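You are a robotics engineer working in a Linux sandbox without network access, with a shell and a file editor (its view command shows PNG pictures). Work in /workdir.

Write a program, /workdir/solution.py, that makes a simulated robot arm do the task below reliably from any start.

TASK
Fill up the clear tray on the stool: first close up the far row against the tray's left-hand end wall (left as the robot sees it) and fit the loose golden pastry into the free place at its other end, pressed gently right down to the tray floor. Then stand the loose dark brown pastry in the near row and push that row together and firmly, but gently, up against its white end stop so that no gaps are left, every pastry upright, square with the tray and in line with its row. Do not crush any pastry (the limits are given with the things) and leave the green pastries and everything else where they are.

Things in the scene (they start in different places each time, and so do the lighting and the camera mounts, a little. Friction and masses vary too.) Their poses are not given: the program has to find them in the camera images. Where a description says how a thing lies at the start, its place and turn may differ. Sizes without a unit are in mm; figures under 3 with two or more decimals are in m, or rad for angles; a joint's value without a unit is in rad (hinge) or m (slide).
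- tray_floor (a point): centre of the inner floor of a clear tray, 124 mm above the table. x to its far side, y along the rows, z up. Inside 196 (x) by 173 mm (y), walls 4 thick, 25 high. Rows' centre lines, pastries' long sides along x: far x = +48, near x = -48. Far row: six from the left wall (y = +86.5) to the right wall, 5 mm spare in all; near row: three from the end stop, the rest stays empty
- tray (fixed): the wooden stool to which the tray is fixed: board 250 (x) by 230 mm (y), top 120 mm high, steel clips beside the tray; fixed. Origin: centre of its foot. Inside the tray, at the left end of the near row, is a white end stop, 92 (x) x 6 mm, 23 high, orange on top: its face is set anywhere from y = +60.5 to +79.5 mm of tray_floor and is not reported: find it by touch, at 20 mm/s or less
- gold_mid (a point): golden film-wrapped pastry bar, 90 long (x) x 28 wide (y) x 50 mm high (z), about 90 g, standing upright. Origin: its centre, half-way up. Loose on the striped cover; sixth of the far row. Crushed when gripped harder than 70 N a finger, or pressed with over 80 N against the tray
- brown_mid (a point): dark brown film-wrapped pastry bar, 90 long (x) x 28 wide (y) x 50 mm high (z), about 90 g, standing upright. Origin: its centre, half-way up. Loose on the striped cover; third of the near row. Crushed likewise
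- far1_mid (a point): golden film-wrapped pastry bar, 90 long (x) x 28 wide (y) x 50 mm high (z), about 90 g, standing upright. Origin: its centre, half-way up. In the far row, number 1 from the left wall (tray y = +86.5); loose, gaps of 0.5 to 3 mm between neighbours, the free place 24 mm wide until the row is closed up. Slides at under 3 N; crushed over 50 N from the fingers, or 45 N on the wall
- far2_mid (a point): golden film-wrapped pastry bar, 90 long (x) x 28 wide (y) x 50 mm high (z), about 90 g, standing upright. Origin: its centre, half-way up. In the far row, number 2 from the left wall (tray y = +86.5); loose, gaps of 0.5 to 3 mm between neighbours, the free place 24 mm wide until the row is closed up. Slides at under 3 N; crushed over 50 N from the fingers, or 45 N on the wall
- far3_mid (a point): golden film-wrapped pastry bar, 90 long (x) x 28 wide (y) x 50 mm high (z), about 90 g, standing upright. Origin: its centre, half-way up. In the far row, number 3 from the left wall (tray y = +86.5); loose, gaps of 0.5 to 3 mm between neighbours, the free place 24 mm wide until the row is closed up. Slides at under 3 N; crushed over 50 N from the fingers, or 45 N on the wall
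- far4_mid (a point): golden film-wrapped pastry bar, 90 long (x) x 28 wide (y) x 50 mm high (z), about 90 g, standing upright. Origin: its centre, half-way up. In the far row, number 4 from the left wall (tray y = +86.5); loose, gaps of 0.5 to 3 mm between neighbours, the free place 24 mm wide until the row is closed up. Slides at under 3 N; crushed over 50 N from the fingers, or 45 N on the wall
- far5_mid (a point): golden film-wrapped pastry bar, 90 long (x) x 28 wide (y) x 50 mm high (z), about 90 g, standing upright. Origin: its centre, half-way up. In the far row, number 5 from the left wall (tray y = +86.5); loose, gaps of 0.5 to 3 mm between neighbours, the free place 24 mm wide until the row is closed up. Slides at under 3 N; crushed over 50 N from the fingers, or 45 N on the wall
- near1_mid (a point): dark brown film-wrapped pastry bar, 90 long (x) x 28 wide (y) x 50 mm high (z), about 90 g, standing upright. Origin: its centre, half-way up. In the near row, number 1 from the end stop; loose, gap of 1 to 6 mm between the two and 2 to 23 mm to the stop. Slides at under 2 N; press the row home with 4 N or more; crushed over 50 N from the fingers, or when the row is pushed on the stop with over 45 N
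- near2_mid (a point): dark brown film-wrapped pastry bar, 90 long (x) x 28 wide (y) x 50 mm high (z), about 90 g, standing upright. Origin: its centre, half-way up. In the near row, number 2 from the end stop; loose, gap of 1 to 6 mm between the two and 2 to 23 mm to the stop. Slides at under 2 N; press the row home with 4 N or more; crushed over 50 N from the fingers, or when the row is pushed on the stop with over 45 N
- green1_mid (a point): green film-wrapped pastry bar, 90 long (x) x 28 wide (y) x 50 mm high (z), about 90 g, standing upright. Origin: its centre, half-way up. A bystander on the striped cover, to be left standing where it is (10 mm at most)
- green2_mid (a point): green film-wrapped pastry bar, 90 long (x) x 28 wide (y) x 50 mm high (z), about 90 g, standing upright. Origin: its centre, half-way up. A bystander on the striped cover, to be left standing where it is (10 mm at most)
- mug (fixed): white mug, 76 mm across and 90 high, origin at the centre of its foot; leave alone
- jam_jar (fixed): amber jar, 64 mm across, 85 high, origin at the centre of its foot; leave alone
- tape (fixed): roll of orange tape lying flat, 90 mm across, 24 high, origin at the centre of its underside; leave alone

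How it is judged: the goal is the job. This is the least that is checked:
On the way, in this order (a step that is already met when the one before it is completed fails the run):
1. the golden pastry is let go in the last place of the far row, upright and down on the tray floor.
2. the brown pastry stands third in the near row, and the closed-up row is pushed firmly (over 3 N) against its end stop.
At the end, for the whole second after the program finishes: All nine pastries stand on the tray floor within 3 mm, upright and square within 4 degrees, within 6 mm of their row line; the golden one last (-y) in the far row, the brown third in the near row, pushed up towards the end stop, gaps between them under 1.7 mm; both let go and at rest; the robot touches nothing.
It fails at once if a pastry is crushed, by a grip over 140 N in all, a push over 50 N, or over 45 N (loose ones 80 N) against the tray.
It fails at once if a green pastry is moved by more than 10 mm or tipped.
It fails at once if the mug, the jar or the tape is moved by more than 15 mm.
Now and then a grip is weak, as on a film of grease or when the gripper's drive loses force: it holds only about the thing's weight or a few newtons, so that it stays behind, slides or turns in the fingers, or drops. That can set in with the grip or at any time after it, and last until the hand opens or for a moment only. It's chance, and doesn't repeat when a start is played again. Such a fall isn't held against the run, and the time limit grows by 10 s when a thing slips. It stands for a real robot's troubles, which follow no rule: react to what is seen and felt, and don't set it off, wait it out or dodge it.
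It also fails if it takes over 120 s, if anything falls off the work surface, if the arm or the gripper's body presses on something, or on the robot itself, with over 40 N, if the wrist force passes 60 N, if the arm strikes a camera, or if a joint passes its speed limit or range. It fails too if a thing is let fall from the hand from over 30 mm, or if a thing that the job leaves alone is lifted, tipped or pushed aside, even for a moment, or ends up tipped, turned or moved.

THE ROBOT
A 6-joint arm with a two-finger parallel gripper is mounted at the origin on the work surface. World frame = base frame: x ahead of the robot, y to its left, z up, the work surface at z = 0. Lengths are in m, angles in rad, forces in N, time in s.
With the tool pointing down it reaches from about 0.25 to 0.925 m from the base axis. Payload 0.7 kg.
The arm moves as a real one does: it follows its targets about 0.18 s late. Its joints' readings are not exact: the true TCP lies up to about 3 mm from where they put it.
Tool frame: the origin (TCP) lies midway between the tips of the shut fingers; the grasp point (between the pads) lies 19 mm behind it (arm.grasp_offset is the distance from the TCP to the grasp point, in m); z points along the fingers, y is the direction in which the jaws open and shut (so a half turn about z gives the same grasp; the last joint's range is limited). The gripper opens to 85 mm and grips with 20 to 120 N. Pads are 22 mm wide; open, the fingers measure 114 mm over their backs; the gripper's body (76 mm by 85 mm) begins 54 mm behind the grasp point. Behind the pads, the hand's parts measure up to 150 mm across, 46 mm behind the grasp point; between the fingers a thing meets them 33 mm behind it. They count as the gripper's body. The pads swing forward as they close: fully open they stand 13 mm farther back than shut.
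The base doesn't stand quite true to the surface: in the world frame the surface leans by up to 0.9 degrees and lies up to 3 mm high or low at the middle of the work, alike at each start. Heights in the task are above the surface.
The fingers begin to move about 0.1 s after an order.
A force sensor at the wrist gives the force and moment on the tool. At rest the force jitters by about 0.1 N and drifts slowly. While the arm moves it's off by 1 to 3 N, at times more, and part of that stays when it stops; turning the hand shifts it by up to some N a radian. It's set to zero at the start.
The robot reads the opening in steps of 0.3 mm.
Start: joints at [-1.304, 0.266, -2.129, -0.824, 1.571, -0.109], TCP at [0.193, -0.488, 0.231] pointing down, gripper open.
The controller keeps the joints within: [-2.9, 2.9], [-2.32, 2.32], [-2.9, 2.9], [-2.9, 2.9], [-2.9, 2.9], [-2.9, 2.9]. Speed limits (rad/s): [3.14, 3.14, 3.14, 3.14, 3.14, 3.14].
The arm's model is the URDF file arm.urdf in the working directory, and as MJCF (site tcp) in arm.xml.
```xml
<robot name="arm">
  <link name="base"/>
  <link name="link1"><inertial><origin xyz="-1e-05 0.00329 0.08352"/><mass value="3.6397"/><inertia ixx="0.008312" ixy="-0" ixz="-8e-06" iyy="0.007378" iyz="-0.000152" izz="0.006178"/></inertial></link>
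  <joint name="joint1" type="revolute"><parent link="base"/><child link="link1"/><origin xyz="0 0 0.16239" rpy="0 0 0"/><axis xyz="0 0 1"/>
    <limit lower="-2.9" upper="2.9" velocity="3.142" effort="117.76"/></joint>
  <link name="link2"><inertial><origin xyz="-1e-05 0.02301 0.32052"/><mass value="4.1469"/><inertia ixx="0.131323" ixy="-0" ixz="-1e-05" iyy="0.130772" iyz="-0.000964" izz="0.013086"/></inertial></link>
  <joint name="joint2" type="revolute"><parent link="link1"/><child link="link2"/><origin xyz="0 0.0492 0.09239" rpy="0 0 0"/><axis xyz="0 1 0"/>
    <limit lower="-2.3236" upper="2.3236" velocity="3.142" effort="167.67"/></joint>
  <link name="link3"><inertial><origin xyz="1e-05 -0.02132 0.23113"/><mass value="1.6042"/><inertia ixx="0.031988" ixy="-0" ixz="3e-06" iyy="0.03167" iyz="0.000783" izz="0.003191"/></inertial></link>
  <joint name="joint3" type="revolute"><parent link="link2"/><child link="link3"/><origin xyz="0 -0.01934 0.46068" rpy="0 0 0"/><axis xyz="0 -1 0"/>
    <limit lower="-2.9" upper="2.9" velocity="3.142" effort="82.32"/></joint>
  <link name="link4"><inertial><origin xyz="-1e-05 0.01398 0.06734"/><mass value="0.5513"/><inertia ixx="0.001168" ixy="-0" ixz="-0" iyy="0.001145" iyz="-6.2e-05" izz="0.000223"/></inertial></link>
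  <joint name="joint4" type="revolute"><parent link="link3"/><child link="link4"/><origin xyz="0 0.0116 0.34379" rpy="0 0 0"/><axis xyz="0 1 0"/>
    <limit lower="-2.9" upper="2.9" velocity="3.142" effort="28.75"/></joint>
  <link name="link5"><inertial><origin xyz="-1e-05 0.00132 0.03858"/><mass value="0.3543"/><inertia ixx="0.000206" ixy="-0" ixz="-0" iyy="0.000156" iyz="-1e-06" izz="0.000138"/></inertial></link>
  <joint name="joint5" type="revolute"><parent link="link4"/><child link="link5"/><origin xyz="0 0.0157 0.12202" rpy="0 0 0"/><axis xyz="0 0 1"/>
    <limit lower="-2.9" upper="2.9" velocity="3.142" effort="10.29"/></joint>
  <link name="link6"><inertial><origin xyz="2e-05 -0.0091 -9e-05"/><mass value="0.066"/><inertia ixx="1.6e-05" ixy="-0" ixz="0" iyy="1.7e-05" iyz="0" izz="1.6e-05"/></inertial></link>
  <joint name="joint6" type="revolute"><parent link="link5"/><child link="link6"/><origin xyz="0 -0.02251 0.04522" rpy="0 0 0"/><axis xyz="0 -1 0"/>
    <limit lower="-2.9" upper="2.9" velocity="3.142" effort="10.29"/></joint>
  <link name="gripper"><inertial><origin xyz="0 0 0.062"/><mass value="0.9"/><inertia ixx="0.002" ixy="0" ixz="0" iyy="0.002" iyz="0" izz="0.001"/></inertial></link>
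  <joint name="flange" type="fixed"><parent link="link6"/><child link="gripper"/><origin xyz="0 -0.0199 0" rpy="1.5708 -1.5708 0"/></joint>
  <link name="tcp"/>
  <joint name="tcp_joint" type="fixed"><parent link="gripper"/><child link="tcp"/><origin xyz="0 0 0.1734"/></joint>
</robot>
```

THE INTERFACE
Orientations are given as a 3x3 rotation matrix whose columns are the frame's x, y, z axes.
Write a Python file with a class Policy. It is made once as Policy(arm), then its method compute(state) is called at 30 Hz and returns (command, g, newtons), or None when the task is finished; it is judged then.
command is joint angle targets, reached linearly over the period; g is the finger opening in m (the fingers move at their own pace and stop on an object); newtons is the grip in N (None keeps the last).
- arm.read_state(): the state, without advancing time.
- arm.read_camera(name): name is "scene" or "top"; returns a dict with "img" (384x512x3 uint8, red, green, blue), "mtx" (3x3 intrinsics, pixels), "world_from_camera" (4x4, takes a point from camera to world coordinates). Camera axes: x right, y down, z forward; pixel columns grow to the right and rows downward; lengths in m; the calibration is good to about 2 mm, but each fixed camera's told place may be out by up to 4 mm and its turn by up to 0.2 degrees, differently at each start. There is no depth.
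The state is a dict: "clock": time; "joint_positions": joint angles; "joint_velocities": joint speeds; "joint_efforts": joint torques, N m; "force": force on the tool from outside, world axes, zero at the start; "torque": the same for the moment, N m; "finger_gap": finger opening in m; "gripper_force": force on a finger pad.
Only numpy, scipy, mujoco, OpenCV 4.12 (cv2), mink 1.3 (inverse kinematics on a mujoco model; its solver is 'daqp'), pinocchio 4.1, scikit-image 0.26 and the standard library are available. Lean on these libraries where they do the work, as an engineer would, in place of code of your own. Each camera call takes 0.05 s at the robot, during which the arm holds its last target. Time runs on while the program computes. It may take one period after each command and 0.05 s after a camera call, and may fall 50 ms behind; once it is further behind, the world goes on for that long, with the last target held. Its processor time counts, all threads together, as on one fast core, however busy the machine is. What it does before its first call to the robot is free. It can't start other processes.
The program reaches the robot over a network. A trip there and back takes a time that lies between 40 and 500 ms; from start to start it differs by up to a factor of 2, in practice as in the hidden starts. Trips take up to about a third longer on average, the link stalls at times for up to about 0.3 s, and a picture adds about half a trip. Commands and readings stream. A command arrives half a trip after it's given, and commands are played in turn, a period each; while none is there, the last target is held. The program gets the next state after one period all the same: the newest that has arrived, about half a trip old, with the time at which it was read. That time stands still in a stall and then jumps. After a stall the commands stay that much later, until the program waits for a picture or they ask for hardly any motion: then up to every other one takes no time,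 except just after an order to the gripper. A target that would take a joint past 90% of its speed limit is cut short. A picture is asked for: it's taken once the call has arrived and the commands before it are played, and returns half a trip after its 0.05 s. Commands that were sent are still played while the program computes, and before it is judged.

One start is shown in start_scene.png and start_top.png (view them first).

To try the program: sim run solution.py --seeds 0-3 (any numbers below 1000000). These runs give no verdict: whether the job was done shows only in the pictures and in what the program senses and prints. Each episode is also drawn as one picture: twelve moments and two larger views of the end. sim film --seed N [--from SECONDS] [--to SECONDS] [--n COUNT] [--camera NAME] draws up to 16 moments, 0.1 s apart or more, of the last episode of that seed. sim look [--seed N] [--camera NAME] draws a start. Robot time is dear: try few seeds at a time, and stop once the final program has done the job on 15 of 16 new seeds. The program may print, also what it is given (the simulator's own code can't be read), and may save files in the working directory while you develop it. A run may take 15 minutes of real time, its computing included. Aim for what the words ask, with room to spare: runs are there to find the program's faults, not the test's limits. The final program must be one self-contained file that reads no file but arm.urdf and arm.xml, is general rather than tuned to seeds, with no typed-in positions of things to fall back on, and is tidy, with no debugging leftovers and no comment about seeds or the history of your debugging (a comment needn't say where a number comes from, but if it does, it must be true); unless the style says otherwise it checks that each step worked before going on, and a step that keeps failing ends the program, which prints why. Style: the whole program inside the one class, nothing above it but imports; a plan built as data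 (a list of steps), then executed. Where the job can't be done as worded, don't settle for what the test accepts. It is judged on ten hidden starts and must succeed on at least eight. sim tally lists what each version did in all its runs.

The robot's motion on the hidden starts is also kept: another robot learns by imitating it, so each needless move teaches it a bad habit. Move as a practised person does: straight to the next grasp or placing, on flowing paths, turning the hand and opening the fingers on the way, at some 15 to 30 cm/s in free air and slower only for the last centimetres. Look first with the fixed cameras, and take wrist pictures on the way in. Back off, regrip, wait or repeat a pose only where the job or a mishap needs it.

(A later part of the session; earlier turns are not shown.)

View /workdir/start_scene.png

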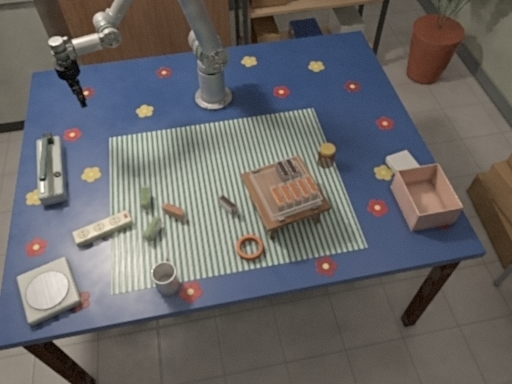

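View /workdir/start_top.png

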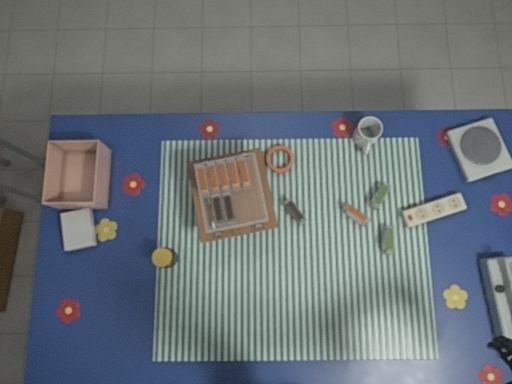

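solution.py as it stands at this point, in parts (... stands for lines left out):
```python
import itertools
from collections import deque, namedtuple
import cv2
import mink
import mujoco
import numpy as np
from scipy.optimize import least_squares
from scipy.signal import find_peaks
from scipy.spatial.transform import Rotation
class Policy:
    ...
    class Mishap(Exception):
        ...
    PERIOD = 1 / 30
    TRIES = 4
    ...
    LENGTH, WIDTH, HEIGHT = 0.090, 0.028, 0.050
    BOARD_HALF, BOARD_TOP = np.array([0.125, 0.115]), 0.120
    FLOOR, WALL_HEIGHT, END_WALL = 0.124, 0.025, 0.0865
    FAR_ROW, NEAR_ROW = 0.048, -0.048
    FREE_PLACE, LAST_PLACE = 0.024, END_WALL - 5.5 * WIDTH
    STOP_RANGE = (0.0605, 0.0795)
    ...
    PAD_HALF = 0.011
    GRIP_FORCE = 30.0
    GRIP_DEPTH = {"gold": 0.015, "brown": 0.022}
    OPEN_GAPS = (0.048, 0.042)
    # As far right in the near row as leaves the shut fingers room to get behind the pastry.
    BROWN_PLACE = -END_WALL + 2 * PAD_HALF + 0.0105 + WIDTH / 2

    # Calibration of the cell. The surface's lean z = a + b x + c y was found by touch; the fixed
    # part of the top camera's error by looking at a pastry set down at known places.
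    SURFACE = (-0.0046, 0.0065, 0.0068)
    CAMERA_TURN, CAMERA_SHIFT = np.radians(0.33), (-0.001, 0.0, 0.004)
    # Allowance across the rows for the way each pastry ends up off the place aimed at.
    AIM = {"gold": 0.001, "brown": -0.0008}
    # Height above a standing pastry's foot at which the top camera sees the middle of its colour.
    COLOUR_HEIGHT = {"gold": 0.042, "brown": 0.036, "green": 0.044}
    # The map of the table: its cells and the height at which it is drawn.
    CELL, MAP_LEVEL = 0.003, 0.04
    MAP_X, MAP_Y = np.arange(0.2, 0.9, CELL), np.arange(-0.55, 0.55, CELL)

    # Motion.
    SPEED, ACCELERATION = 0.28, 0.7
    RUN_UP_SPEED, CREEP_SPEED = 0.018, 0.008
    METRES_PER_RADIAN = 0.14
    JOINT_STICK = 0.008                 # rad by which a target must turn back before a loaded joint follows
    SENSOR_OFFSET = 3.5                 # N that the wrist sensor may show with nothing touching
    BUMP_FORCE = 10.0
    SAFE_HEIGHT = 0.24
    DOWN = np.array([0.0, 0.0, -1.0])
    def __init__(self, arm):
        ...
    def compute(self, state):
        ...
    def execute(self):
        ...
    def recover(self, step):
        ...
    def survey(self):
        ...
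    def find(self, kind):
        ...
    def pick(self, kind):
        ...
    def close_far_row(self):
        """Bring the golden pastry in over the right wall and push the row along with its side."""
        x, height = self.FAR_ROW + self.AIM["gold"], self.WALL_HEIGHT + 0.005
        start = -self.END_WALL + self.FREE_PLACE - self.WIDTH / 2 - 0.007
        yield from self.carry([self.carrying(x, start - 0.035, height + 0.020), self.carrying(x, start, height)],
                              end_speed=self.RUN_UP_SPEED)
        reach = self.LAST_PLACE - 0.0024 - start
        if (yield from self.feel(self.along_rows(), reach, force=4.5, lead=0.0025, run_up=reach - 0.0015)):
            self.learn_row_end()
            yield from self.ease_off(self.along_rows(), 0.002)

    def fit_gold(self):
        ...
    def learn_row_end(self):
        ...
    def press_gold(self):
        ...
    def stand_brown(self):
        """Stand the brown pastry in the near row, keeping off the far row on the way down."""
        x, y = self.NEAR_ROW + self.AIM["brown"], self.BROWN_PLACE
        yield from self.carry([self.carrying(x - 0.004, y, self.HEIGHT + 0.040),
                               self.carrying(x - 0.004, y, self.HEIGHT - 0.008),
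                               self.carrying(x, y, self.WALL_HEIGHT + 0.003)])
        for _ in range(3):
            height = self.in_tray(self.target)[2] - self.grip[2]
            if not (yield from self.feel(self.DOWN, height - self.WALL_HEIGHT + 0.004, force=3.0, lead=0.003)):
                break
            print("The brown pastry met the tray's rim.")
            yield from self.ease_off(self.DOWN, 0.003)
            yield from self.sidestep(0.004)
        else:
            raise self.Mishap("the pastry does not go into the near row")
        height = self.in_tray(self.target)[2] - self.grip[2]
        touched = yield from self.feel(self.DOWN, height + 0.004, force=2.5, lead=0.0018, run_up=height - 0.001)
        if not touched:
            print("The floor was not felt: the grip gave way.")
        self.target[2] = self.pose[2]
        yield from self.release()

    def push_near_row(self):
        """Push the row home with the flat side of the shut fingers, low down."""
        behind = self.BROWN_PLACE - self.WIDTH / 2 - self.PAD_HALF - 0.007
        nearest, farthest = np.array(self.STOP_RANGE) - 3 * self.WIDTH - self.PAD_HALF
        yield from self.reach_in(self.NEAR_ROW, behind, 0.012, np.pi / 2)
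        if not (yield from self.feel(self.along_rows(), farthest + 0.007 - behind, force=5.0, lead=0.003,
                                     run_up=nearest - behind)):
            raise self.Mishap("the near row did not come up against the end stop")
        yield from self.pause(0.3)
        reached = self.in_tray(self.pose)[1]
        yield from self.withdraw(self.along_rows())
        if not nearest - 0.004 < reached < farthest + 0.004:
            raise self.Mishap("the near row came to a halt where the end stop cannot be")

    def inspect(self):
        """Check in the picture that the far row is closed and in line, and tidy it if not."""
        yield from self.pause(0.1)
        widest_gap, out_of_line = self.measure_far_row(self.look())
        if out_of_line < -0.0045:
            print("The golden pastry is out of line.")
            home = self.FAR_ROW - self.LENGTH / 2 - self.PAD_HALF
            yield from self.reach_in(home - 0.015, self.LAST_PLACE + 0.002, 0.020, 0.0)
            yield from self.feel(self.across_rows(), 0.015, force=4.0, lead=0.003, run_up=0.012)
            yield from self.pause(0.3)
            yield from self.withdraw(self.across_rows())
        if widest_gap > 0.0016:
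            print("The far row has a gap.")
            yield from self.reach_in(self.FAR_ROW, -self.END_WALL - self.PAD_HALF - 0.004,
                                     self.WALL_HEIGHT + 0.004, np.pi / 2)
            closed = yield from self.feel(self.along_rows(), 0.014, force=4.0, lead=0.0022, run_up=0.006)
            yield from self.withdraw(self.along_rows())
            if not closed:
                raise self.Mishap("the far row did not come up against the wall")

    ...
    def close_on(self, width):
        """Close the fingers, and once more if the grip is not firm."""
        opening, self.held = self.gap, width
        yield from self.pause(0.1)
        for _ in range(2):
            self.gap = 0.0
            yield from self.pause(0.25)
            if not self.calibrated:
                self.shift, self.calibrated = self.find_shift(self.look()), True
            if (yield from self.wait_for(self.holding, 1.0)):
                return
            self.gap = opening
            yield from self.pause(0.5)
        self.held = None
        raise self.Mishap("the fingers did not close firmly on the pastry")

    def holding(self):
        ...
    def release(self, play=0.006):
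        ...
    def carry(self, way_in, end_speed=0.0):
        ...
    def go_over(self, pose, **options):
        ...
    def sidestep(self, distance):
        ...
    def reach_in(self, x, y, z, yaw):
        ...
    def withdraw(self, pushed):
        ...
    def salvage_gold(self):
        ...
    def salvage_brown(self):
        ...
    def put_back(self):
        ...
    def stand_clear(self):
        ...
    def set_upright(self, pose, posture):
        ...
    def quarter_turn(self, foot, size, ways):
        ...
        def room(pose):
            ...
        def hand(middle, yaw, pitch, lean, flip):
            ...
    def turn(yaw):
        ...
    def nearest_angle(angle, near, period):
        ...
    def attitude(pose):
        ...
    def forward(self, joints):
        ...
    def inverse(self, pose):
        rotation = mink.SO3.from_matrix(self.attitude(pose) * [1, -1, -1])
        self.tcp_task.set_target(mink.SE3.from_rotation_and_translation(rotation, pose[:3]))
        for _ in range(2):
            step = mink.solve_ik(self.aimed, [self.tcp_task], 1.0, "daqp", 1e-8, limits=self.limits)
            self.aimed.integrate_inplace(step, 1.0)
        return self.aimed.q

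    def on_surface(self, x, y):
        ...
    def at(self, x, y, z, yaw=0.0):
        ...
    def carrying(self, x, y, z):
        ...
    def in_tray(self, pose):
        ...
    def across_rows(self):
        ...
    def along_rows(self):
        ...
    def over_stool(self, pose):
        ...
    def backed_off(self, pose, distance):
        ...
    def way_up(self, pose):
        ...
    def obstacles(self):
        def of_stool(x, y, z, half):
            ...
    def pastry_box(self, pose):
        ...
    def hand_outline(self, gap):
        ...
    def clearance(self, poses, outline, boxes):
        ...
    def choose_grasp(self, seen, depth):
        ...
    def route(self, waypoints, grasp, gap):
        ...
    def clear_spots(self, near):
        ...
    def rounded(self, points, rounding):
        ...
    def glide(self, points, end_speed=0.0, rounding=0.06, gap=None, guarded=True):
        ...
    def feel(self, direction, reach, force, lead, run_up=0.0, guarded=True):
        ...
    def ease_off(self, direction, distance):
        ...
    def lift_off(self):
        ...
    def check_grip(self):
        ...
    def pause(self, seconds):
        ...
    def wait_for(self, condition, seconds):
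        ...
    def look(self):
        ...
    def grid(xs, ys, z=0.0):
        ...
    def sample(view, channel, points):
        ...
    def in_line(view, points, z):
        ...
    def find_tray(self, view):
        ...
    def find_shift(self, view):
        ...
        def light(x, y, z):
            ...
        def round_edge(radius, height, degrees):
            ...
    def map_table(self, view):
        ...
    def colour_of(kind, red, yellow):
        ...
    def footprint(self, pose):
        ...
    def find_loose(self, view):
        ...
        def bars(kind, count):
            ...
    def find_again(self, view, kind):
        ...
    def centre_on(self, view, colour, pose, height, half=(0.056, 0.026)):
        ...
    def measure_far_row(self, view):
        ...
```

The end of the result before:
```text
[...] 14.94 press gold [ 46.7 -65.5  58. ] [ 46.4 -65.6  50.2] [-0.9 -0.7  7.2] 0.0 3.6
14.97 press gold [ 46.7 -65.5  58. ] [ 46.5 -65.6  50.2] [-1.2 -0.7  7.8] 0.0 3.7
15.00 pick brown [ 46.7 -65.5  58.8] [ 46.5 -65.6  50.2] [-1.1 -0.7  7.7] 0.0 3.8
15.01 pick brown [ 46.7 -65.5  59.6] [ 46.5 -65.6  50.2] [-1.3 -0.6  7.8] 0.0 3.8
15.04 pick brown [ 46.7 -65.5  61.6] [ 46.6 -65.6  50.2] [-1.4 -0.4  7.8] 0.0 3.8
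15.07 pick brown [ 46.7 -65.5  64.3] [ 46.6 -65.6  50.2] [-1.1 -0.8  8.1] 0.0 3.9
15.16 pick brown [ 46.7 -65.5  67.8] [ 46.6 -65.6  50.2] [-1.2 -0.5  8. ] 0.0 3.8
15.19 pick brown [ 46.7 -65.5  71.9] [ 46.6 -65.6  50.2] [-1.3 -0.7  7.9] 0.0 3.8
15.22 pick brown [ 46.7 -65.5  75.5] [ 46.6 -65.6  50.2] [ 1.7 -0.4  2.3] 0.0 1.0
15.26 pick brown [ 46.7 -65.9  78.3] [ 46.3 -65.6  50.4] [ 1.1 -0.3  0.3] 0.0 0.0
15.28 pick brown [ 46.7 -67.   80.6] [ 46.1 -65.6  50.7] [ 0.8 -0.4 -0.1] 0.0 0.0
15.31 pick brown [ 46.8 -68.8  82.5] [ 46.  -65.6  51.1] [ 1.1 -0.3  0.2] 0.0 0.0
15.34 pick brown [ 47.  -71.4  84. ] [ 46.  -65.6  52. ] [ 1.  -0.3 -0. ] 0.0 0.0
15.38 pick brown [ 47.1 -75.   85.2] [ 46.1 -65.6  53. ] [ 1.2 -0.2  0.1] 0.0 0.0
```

```bash
cd /workdir && python - <<'E'
s=open('solution.py').read()
def sub(a,b):
    global s
    assert s.count(a)==1,a; s=s.replace(a,b)
sub("""    # Allowance across the rows for the way each pastry ends up off the place aimed at.
    AIM = {"gold": 0.001, "brown": -0.0008}
""","""    # Allowance across the rows: a pastry tends to end up a little beyond the place aimed at.
    AIM = -0.0008
""")
sub('self.AIM["gold"]','self.AIM');sub('self.AIM["brown"]','self.AIM')
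sub("""        widest_gap, out_of_line = self.measure_far_row(self.look())
        if out_of_line < -0.0045:
            print("The golden pastry is out of line.")
""","""        for _ in range(2):
            widest_gap, offset = self.measure_far_row(self.look())
            print(f"Far row: widest gap {widest_gap * 1000:.1f} mm, golden pastry {offset * 1000:+.1f} mm off line.")
            if offset > -0.0045:
                break
""")
sub("""            yield from self.withdraw(self.across_rows())
        if widest_gap > 0.0016:
            print("The far row has a gap.")
""","""            yield from self.withdraw(self.across_rows())
        else:
            raise self.Mishap("the golden pastry stays out of line")
        if widest_gap > 0.0016:
            print("Closing that gap.")
""")
sub("""        reached = self.in_tray(self.pose)[1]
""","""        reached, pressed = self.in_tray(self.pose)[1], -self.force @ self.along_rows()
""")
sub("""where the end stop cannot be")
""","""where the end stop cannot be")
        print(f"Near row: pushed home with {pressed:.0f} N.")
""")
open('solution.py','w').write(s)
E
awk 'length>120{print FILENAME": "FNR": "length}' solution.py; python -m pyflakes solution.py 2>&1 | head; sed -n 1,470p solution.py
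```

```text
solution.py: 396: 122
solution.py: 891: 121
import itertools
from collections import deque, namedtuple

import cv2
import mink
import mujoco
import numpy as np
from scipy.optimize import least_squares
from scipy.signal import find_peaks
from scipy.spatial.transform import Rotation


class Policy:
    """Fills the pastry tray: the golden pastry into the far row, the brown one into the near row.

    A thing's pose is (x, y, z, yaw) of the middle of its foot. A hand pose is (x, y, z, yaw, roll,
    pitch) of the TCP: with all angles zero the fingers point down and the jaws open along y, and
    pitch leans the hand about the jaws' axis. Steps and motions are generators that yield once
    per control period; a step that does not work raises Mishap.
    """

    class Mishap(Exception):
        """A step did not have the effect it should."""

    # After a mishap the plan goes on at `resume_at`, unless `salvage` names another step.
    Step = namedtuple("Step", "name action args resume_at salvage", defaults=(None,))
    Box = namedtuple("Box", "centre yaw half radius", defaults=(0.0,))

    PERIOD = 1 / 30
    TRIES = 4

    # The things, in m. Places in the tray are in the frame of the tray's floor.
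    LENGTH, WIDTH, HEIGHT = 0.090, 0.028, 0.050
    BOARD_HALF, BOARD_TOP = np.array([0.125, 0.115]), 0.120
    FLOOR, WALL_HEIGHT, END_WALL = 0.124, 0.025, 0.0865
    FAR_ROW, NEAR_ROW = 0.048, -0.048
    FREE_PLACE, LAST_PLACE = 0.024, END_WALL - 5.5 * WIDTH
    STOP_RANGE = (0.0605, 0.0795)

    # The hand.
    PAD_HALF = 0.011
    GRIP_FORCE = 30.0
    GRIP_DEPTH = {"gold": 0.015, "brown": 0.022}
    OPEN_GAPS = (0.048, 0.042)
    # As far right in the near row as leaves the shut fingers room to get behind the pastry.
    BROWN_PLACE = -END_WALL + 2 * PAD_HALF + 0.0105 + WIDTH / 2

    # Calibration of the cell. The surface's lean z = a + b x + c y was found by touch; the fixed
    # part of the top camera's error by looking at a pastry set down at known places.
    SURFACE = (-0.0046, 0.0065, 0.0068)
    CAMERA_TURN, CAMERA_SHIFT = np.radians(0.33), (-0.001, 0.0, 0.004)
    # Allowance across the rows: a pastry tends to end up a little beyond the place aimed at.
    AIM = -0.0008
    # Height above a standing pastry's foot at which the top camera sees the middle of its colour.
    COLOUR_HEIGHT = {"gold": 0.042, "brown": 0.036, "green": 0.044}
    # The map of the table: its cells and the height at which it is drawn.
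    CELL, MAP_LEVEL = 0.003, 0.04
    MAP_X, MAP_Y = np.arange(0.2, 0.9, CELL), np.arange(-0.55, 0.55, CELL)

    # Motion.
    SPEED, ACCELERATION = 0.28, 0.7
    RUN_UP_SPEED, CREEP_SPEED = 0.018, 0.008
    METRES_PER_RADIAN = 0.14
    JOINT_STICK = 0.008                 # rad by which a target must turn back before a loaded joint follows
    SENSOR_OFFSET = 3.5                 # N that the wrist sensor may show with nothing touching
    BUMP_FORCE = 10.0
    SAFE_HEIGHT = 0.24
    DOWN = np.array([0.0, 0.0, -1.0])

    def __init__(self, arm):
        self.arm = arm
        model = mujoco.MjModel.from_xml_path("arm.xml")
        model.jnt_range[2, 1] = -0.3                    # keeps the elbow up
        self.sensed = mink.Configuration(model)
        self.aimed = mink.Configuration(model)
        self.tcp_task = mink.FrameTask("tcp", "site", position_cost=1.0, orientation_cost=0.3)
        self.limits = [mink.ConfigurationLimit(model)]

        self.plan = [
            self.Step("survey", self.survey, (), "survey"),
            self.Step("find gold", self.find, ("gold",), "find gold"),
            self.Step("pick gold", self.pick, ("gold",), "find gold"),
            self.Step("close far row", self.close_far_row, (), "find gold", self.salvage_gold),
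            self.Step("fit gold", self.fit_gold, (), "find gold", self.salvage_gold),
            self.Step("press gold", self.press_gold, (), "find gold"),
            self.Step("find brown", self.find, ("brown",), "find brown"),
            self.Step("pick brown", self.pick, ("brown",), "find brown"),
            self.Step("stand brown", self.stand_brown, (), "find brown", self.salvage_brown),
            self.Step("push near row", self.push_near_row, (), "push near row"),
            self.Step("inspect", self.inspect, (), "inspect"),
        ]
        self.runner = None
        self.state = self.pose = self.force = None      # latest readings
        self.forces = deque(maxlen=3)
        self.target, self.gap = None, 0.085             # what is asked of the arm and the fingers
        self.tray = None                # pose of the tray's floor, as the camera sees it
        self.loose = {}                 # poses of the pastries yet to be picked, likewise
        self.bystanders = []            # boxes round the green pastries and the mug, likewise
        self.backdrop = None            # the map's red tint without the pastries that have been handled
        self.elbow_room = None          # distance from each cell of the map to the nearest thing
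        self.shift = np.zeros(3)        # from the camera's coordinates to the arm's
        self.calibrated = False
        self.held = None                # width of what is between the fingers
        self.grip = None                # pose of the hand relative to the upright pastry that it holds
        self.picked_at = None

    # ------------------------------------------------------------------ running the plan

    def compute(self, state):
        self.state = state
        self.pose = self.forward(state["joint_positions"])
        self.forces.append(state["force"])
        self.force = np.mean(self.forces, axis=0)
        if self.runner is None:
            self.aimed.update(state["joint_positions"])
            self.target = self.pose.copy()
            self.runner = self.execute()
        try:
            next(self.runner)
        except StopIteration:
            return None
        return self.inverse(self.target), self.gap, self.GRIP_FORCE

    def execute(self):
        names = [step.name for step in self.plan]
        failures = dict.fromkeys(names, 0)
        index = 0
        while index < len(self.plan):
            step = self.plan[index]
            try:
                yield from step.action(*step.args)
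                index += 1
            except self.Mishap as mishap:
                failures[step.name] += 1
                print(f"{self.state['clock']:.1f} s, {step.name}: {mishap}.")
                if failures[step.name] == self.TRIES:
                    print(f"Giving up: '{step.name}' failed {self.TRIES} times.")
                    return
                index = names.index((yield from self.recover(step)))
        print("The tray is filled.")

    def recover(self, step):
        """Clear up after a mishap; returns the name of the step to go on with."""
        if self.held and not self.holding():
            self.held = self.grip = None
            next_step = step.salvage and (yield from step.salvage())
            if next_step:
                return next_step
        if self.grip is not None:
            yield from self.put_back()
        yield from self.stand_clear()
        return step.resume_at

    # ------------------------------------------------------------------ steps

    def survey(self):
        """Find the tray and everything on the cover."""
        view = self.look()
        self.tray = self.find_tray(view)
        self.find_loose(view)
        if len(self.loose) < 2:
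            raise self.Mishap("the two loose pastries are not both seen")
        yield

    def find(self, kind):
        """Look for the pastry again if it has been handled, and stand it up if it has toppled."""
        if kind in self.loose:
            return
        for _ in range(3):
            pose, posture = self.find_again(self.look(), kind)
            if posture == "upright":
                self.loose[kind] = pose
                return
            print(f"The {kind} pastry is {posture}.")
            yield from self.set_upright(pose, posture)
            yield from self.stand_clear()
        raise self.Mishap("the pastry could not be stood upright")

    def pick(self, kind):
        """Grip the pastry across its top."""
        seen = self.loose.pop(kind)
        self.backdrop[self.footprint(seen)] = 0
        grasp, gap = self.choose_grasp(seen, self.GRIP_DEPTH[kind])
        here = self.target
        leave = [here, here + [0, 0, 0.035, 0, 0, 0]] if self.over_stool(here) else [here]
        yield from self.glide(self.route(leave, grasp, gap), gap=gap)
        yield from self.close_on(self.WIDTH)
        offset = (self.pose[:3] - self.shift - seen[:3]) @ self.turn(grasp[3])
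        self.grip, self.picked_at = np.array([offset[0], 0, offset[2], 0, 0, grasp[5]]), grasp

    def close_far_row(self):
        """Bring the golden pastry in over the right wall and push the row along with its side."""
        x, height = self.FAR_ROW + self.AIM, self.WALL_HEIGHT + 0.005
        start = -self.END_WALL + self.FREE_PLACE - self.WIDTH / 2 - 0.007
        yield from self.carry([self.carrying(x, start - 0.035, height + 0.020), self.carrying(x, start, height)],
                              end_speed=self.RUN_UP_SPEED)
        reach = self.LAST_PLACE - 0.0024 - start
        if (yield from self.feel(self.along_rows(), reach, force=4.5, lead=0.0025, run_up=reach - 0.0015)):
            self.learn_row_end()
            yield from self.ease_off(self.along_rows(), 0.002)

    def fit_gold(self):
        """Lower the pastry until the fingers are just above the row, push the row home and let go."""
        for attempt in range(3):
            tips = self.in_tray(self.target)[2] - self.PAD_HALF * abs(np.sin(self.target[5]))
            if not (yield from self.feel(self.DOWN, tips - self.HEIGHT - 0.003, force=3.0, lead=0.003)):
                break
            print("The golden pastry met the tray's rim.")
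            yield from self.ease_off(self.DOWN, 0.004)
            if attempt == 0 and (yield from self.feel(self.along_rows(), 0.010, force=4.5, lead=0.0022)):
                self.learn_row_end()
                yield from self.ease_off(self.along_rows(), 0.002)
            else:
                yield from self.sidestep(-0.004)
        else:
            raise self.Mishap("the pastry does not go into its place")
        if not (yield from self.feel(self.along_rows(), 0.009, force=3.5, lead=0.002)):
            raise self.Mishap("the far row did not come up against the wall")
        self.learn_row_end()
        # Let go under load, the pastry may be kicked away from its neighbour as it slides down.
        yield from self.ease_off(self.along_rows(), 0.0006)
        yield from self.release(play=0.003)

    def learn_row_end(self):
        """The held pastry lies against the closed row: check that, and correct the tray's place by it."""
        error = self.in_tray(self.pose)[1] - self.LAST_PLACE
        if abs(error) > 0.007:
            raise self.Mishap(f"the far row stopped {error * 1000:+.0f} mm from its place")
        if self.holding():
            self.shift += error * self.along_rows()

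    def press_gold(self):
        """Press the golden pastry down with the shut fingers, and check its height by them."""
        for _ in range(3):
            self.gap = 0.0
            above = self.at(self.FAR_ROW, self.LAST_PLACE, self.HEIGHT + 0.004)
            if np.abs(above - self.target).max() > 0.008:
                yield from self.glide([self.target, above + [0, 0, 0.014, 0, 0, 0], above], rounding=0.005)
            else:
                yield from self.pause(0.2)
            if not (yield from self.feel(self.DOWN, 0.010, force=3.0, lead=0.0018)):
                raise self.Mishap("the golden pastry is not in its place")
            if self.state["finger_gap"] < self.WIDTH / 2:
                break
            print("The golden pastry had not slid down.")
            yield from self.ease_off(self.DOWN, 0.003)
            yield from self.release()
        else:
            raise self.Mishap("the golden pastry is stuck")
        error = self.in_tray(self.pose)[2] - self.HEIGHT
        yield from self.lift_off()
        if abs(error) > 0.0025:
            raise self.Mishap(f"the golden pastry's top is {error * 1000:+.0f} mm off")

    def stand_brown(self):
        """Stand the brown pastry in the near row, keeping off the far row on the way down."""
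        x, y = self.NEAR_ROW + self.AIM, self.BROWN_PLACE
        yield from self.carry([self.carrying(x - 0.004, y, self.HEIGHT + 0.040),
                               self.carrying(x - 0.004, y, self.HEIGHT - 0.008),
                               self.carrying(x, y, self.WALL_HEIGHT + 0.003)])
        for _ in range(3):
            height = self.in_tray(self.target)[2] - self.grip[2]
            if not (yield from self.feel(self.DOWN, height - self.WALL_HEIGHT + 0.004, force=3.0, lead=0.003)):
                break
            print("The brown pastry met the tray's rim.")
            yield from self.ease_off(self.DOWN, 0.003)
            yield from self.sidestep(0.004)
        else:
            raise self.Mishap("the pastry does not go into the near row")
        height = self.in_tray(self.target)[2] - self.grip[2]
        touched = yield from self.feel(self.DOWN, height + 0.004, force=2.5, lead=0.0018, run_up=height - 0.001)
        if not touched:
            print("The floor was not felt: the grip gave way.")
        self.target[2] = self.pose[2]
        yield from self.release()

    def push_near_row(self):
        """Push the row home with the flat side of the shut fingers, low down."""
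        behind = self.BROWN_PLACE - self.WIDTH / 2 - self.PAD_HALF - 0.007
        nearest, farthest = np.array(self.STOP_RANGE) - 3 * self.WIDTH - self.PAD_HALF
        yield from self.reach_in(self.NEAR_ROW, behind, 0.012, np.pi / 2)
        if not (yield from self.feel(self.along_rows(), farthest + 0.007 - behind, force=5.0, lead=0.003,
                                     run_up=nearest - behind)):
            raise self.Mishap("the near row did not come up against the end stop")
        yield from self.pause(0.3)
        reached, pressed = self.in_tray(self.pose)[1], -self.force @ self.along_rows()
        yield from self.withdraw(self.along_rows())
        if not nearest - 0.004 < reached < farthest + 0.004:
            raise self.Mishap("the near row came to a halt where the end stop cannot be")
        print(f"Near row: pushed home with {pressed:.0f} N.")

    def inspect(self):
        """Check in the picture that the far row is closed and in line, and tidy it if not."""
        yield from self.pause(0.1)
        for _ in range(2):
            widest_gap, offset = self.measure_far_row(self.look())
            print(f"Far row: widest gap {widest_gap * 1000:.1f} mm, golden pastry {offset * 1000:+.1f} mm off line.")
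            if offset > -0.0045:
                break
            home = self.FAR_ROW - self.LENGTH / 2 - self.PAD_HALF
            yield from self.reach_in(home - 0.015, self.LAST_PLACE + 0.002, 0.020, 0.0)
            yield from self.feel(self.across_rows(), 0.015, force=4.0, lead=0.003, run_up=0.012)
            yield from self.pause(0.3)
            yield from self.withdraw(self.across_rows())
        else:
            raise self.Mishap("the golden pastry stays out of line")
        if widest_gap > 0.0016:
            print("Closing that gap.")
            yield from self.reach_in(self.FAR_ROW, -self.END_WALL - self.PAD_HALF - 0.004,
                                     self.WALL_HEIGHT + 0.004, np.pi / 2)
            closed = yield from self.feel(self.along_rows(), 0.014, force=4.0, lead=0.0022, run_up=0.006)
            yield from self.withdraw(self.along_rows())
            if not closed:
                raise self.Mishap("the far row did not come up against the wall")

    # ------------------------------------------------------------------ handling

    def close_on(self, width):
        """Close the fingers, and once more if the grip is not firm."""
        opening, self.held = self.gap, width
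        yield from self.pause(0.1)
        for _ in range(2):
            self.gap = 0.0
            yield from self.pause(0.25)
            if not self.calibrated:
                self.shift, self.calibrated = self.find_shift(self.look()), True
            if (yield from self.wait_for(self.holding, 1.0)):
                return
            self.gap = opening
            yield from self.pause(0.5)
        self.held = None
        raise self.Mishap("the fingers did not close firmly on the pastry")

    def holding(self):
        return (abs(self.state["finger_gap"] - self.held) < 0.005
                and self.state["gripper_force"] > 0.5 * self.GRIP_FORCE)

    def release(self, play=0.006):
        self.gap = (self.held or self.WIDTH) + play
        self.held = self.grip = None
        yield from self.pause(0.3)

    def carry(self, way_in, end_speed=0.0):
        yield from self.glide(self.route(way_in[::-1], self.target, self.WIDTH)[::-1], end_speed=end_speed)

    def go_over(self, pose, **options):
        yield from self.glide(self.way_up(self.target) + self.way_up(pose)[::-1], rounding=0.04, **options)

    def sidestep(self, distance):
        yield from self.glide([self.target, self.target + np.r_[distance * self.across_rows(), 0, 0, 0]])

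    def reach_in(self, x, y, z, yaw):
        """Go over the pastries and down to a place in the tray, shutting the fingers on the way."""
        over = self.at(x, y, self.HEIGHT + 0.014, yaw)
        rise = self.target.copy()
        rise[2] = max(rise[2], over[2])
        yield from self.glide([self.target, rise, over, self.at(x, y, z, yaw)], rounding=0.010, gap=0.0)

    def withdraw(self, pushed):
        """Come off what was pushed, and leave the tray to the right."""
        back = self.target - np.r_[0.016 * pushed, 0, 0, 0]
        x, y, _ = self.in_tray(back)
        yaw = back[3] - self.tray[3]
        yield from self.glide([self.target, back, self.at(x, y, 0.085, yaw), self.at(-0.07, -0.19, 0.10, yaw)],
                              rounding=0.02)

    # ------------------------------------------------------------------ recovering

    def salvage_gold(self):
        """The golden pastry was lost. If that was at its place, it is either in there or perched on the wall."""
        x, y, _ = self.in_tray(self.pose)
        if abs(x - self.FAR_ROW) > 0.02 or y < -self.END_WALL - self.WIDTH / 2:
            return None
        self.gap = 2 * self.WIDTH
        yield from self.pause(0.3)
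        tips = max(self.in_tray(self.target)[2], self.HEIGHT + 0.004)
        yield from self.glide([self.target, self.at(self.FAR_ROW, self.LAST_PLACE - 0.005, tips)], guarded=False)
        yield from self.feel(self.DOWN, tips - self.HEIGHT - 0.004, force=3.0, lead=0.004, guarded=False)
        self.gap, self.held = 0.0, self.WIDTH
        yield from self.pause(0.6)
        if (yield from self.wait_for(self.holding, 0.5)):
            self.grip = np.array([0, 0, self.in_tray(self.pose)[2] - self.WALL_HEIGHT, 0, 0, 0])
            return None
        self.held = None
        return "press gold"

    def salvage_brown(self):
        """The brown pastry was lost. If that was over its place, it stands there."""
        if np.abs(self.in_tray(self.pose)[:2] - [self.NEAR_ROW, self.BROWN_PLACE]).max() > 0.010:
            return None
        yield from self.release()
        return "push near row"

    def put_back(self):
        """Stand the held pastry on the cover, so that it can be gripped afresh."""
        above = np.r_[self.clear_spots(self.picked_at)[0] + [0, 0, self.grip[2] + 0.020], self.target[3], 0, self.grip[5]]
        yield from self.go_over(above, guarded=False)
        yield from self.feel(self.DOWN, 0.026, force=5.0, lead=0.003, guarded=False)
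        self.target[2] = self.pose[2]
        yield from self.release()

    def stand_clear(self):
        """Get out of the camera's way."""
        if self.held:
            yield from self.release()
        bearing = np.arctan2(self.target[1], self.target[0])
        lookout = np.r_[self.turn(bearing) @ [0.27, 0, self.SAFE_HEIGHT], self.target[3], 0, 0]
        yield from self.go_over(lookout, guarded=False)
        yield from self.pause(0.3)

    def set_upright(self, pose, posture):
        """Turn a pastry onto its end, and from there onto its foot.

        On its side it does not show which way its top is; it is taken to have toppled forwards.
        """
        if posture == "on its side":
            size = (self.LENGTH, self.HEIGHT, self.WIDTH)
            top = np.sign(self.turn(pose[3])[:, 1] @ (self.tray[:3] - self.picked_at[:3]))
        else:
            size, top = (self.LENGTH, self.WIDTH, self.HEIGHT), 0
        ways = [(pose[3], top), (pose[3] + np.pi, -top)]
        foot, yaw = yield from self.quarter_turn(pose[:3] + self.shift, size, ways)
        yield from self.quarter_turn(foot, (self.HEIGHT, self.WIDTH, self.LENGTH), [(yaw, 0)])

    def quarter_turn(self, foot, size, ways):
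        """Turn the +x side of a box up: grip it leaning one way and set it down leaning the other.

        Each of the `ways` to do it is the box's yaw, and the side that its top then faces: +y (1), -y (-1)
        or +x (0). Returns its new foot and the direction of its top.
        """
        opening = size[1] + 0.016
        outline, boxes = self.hand_outline(opening), self.obstacles()

        def room(pose):
            return min(self.clearance(np.linspace(pose, self.backed_off(pose, 0.1), 6), outline, boxes).min(), 0.006)

        def hand(middle, yaw, pitch, lean, flip):
            heading = self.nearest_angle(yaw + flip * np.pi, np.arctan2(middle[1], middle[0]), 2 * np.pi)
            overhang = (size[0] * np.sin(lean) + size[2] * np.cos(lean)) / 2
            return self.backed_off(np.r_[middle, heading, 0, -pitch if flip else pitch], max(overhang - 0.040, 0.003))

        grasps = []
        for lean, (yaw, top) in itertools.product(np.radians((45, 35, 25)), ways):
            flip = np.cos(yaw - np.arctan2(foot[1], foot[0])) < 0
            grasps.append((hand(foot + [0, 0, size[2] / 2], yaw, lean, lean, flip), lean, flip, top))
        grasp, lean, flip, top = max(grasps, key=lambda option: room(option[0]))
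        places = []
        for spot, side in itertools.product(self.clear_spots(foot)[:24], (-top,) if top else (1, -1)):
            yaw = np.arctan2(spot[1], spot[0]) + side * np.pi / 2
            places.append((hand(spot + [0, 0, size[0] / 2 + 0.005], yaw, lean - np.pi / 2, lean, flip), spot, yaw))
        place, spot, yaw = max(places, key=lambda option: room(option[0]))
        if min(room(grasp), room(place)) < 0.002:
            raise self.Mishap("there is no room to stand the pastry up")

        yield from self.go_over(grasp, gap=opening)
        yield from self.close_on(size[1])
        yield from self.go_over(place)
        yield from self.feel(self.DOWN, 0.012, force=3.0, lead=0.002)
        self.target[2] = self.pose[2]
        yield from self.release(play=opening - size[1])
        return spot, yaw + top * np.pi / 2

    # ------------------------------------------------------------------ frames and kinematics

    @staticmethod
    def turn(yaw):
        c, s = np.cos(yaw), np.sin(yaw)
        return np.array([[c, -s, 0], [s, c, 0], [0, 0, 1]])

    @staticmethod
```

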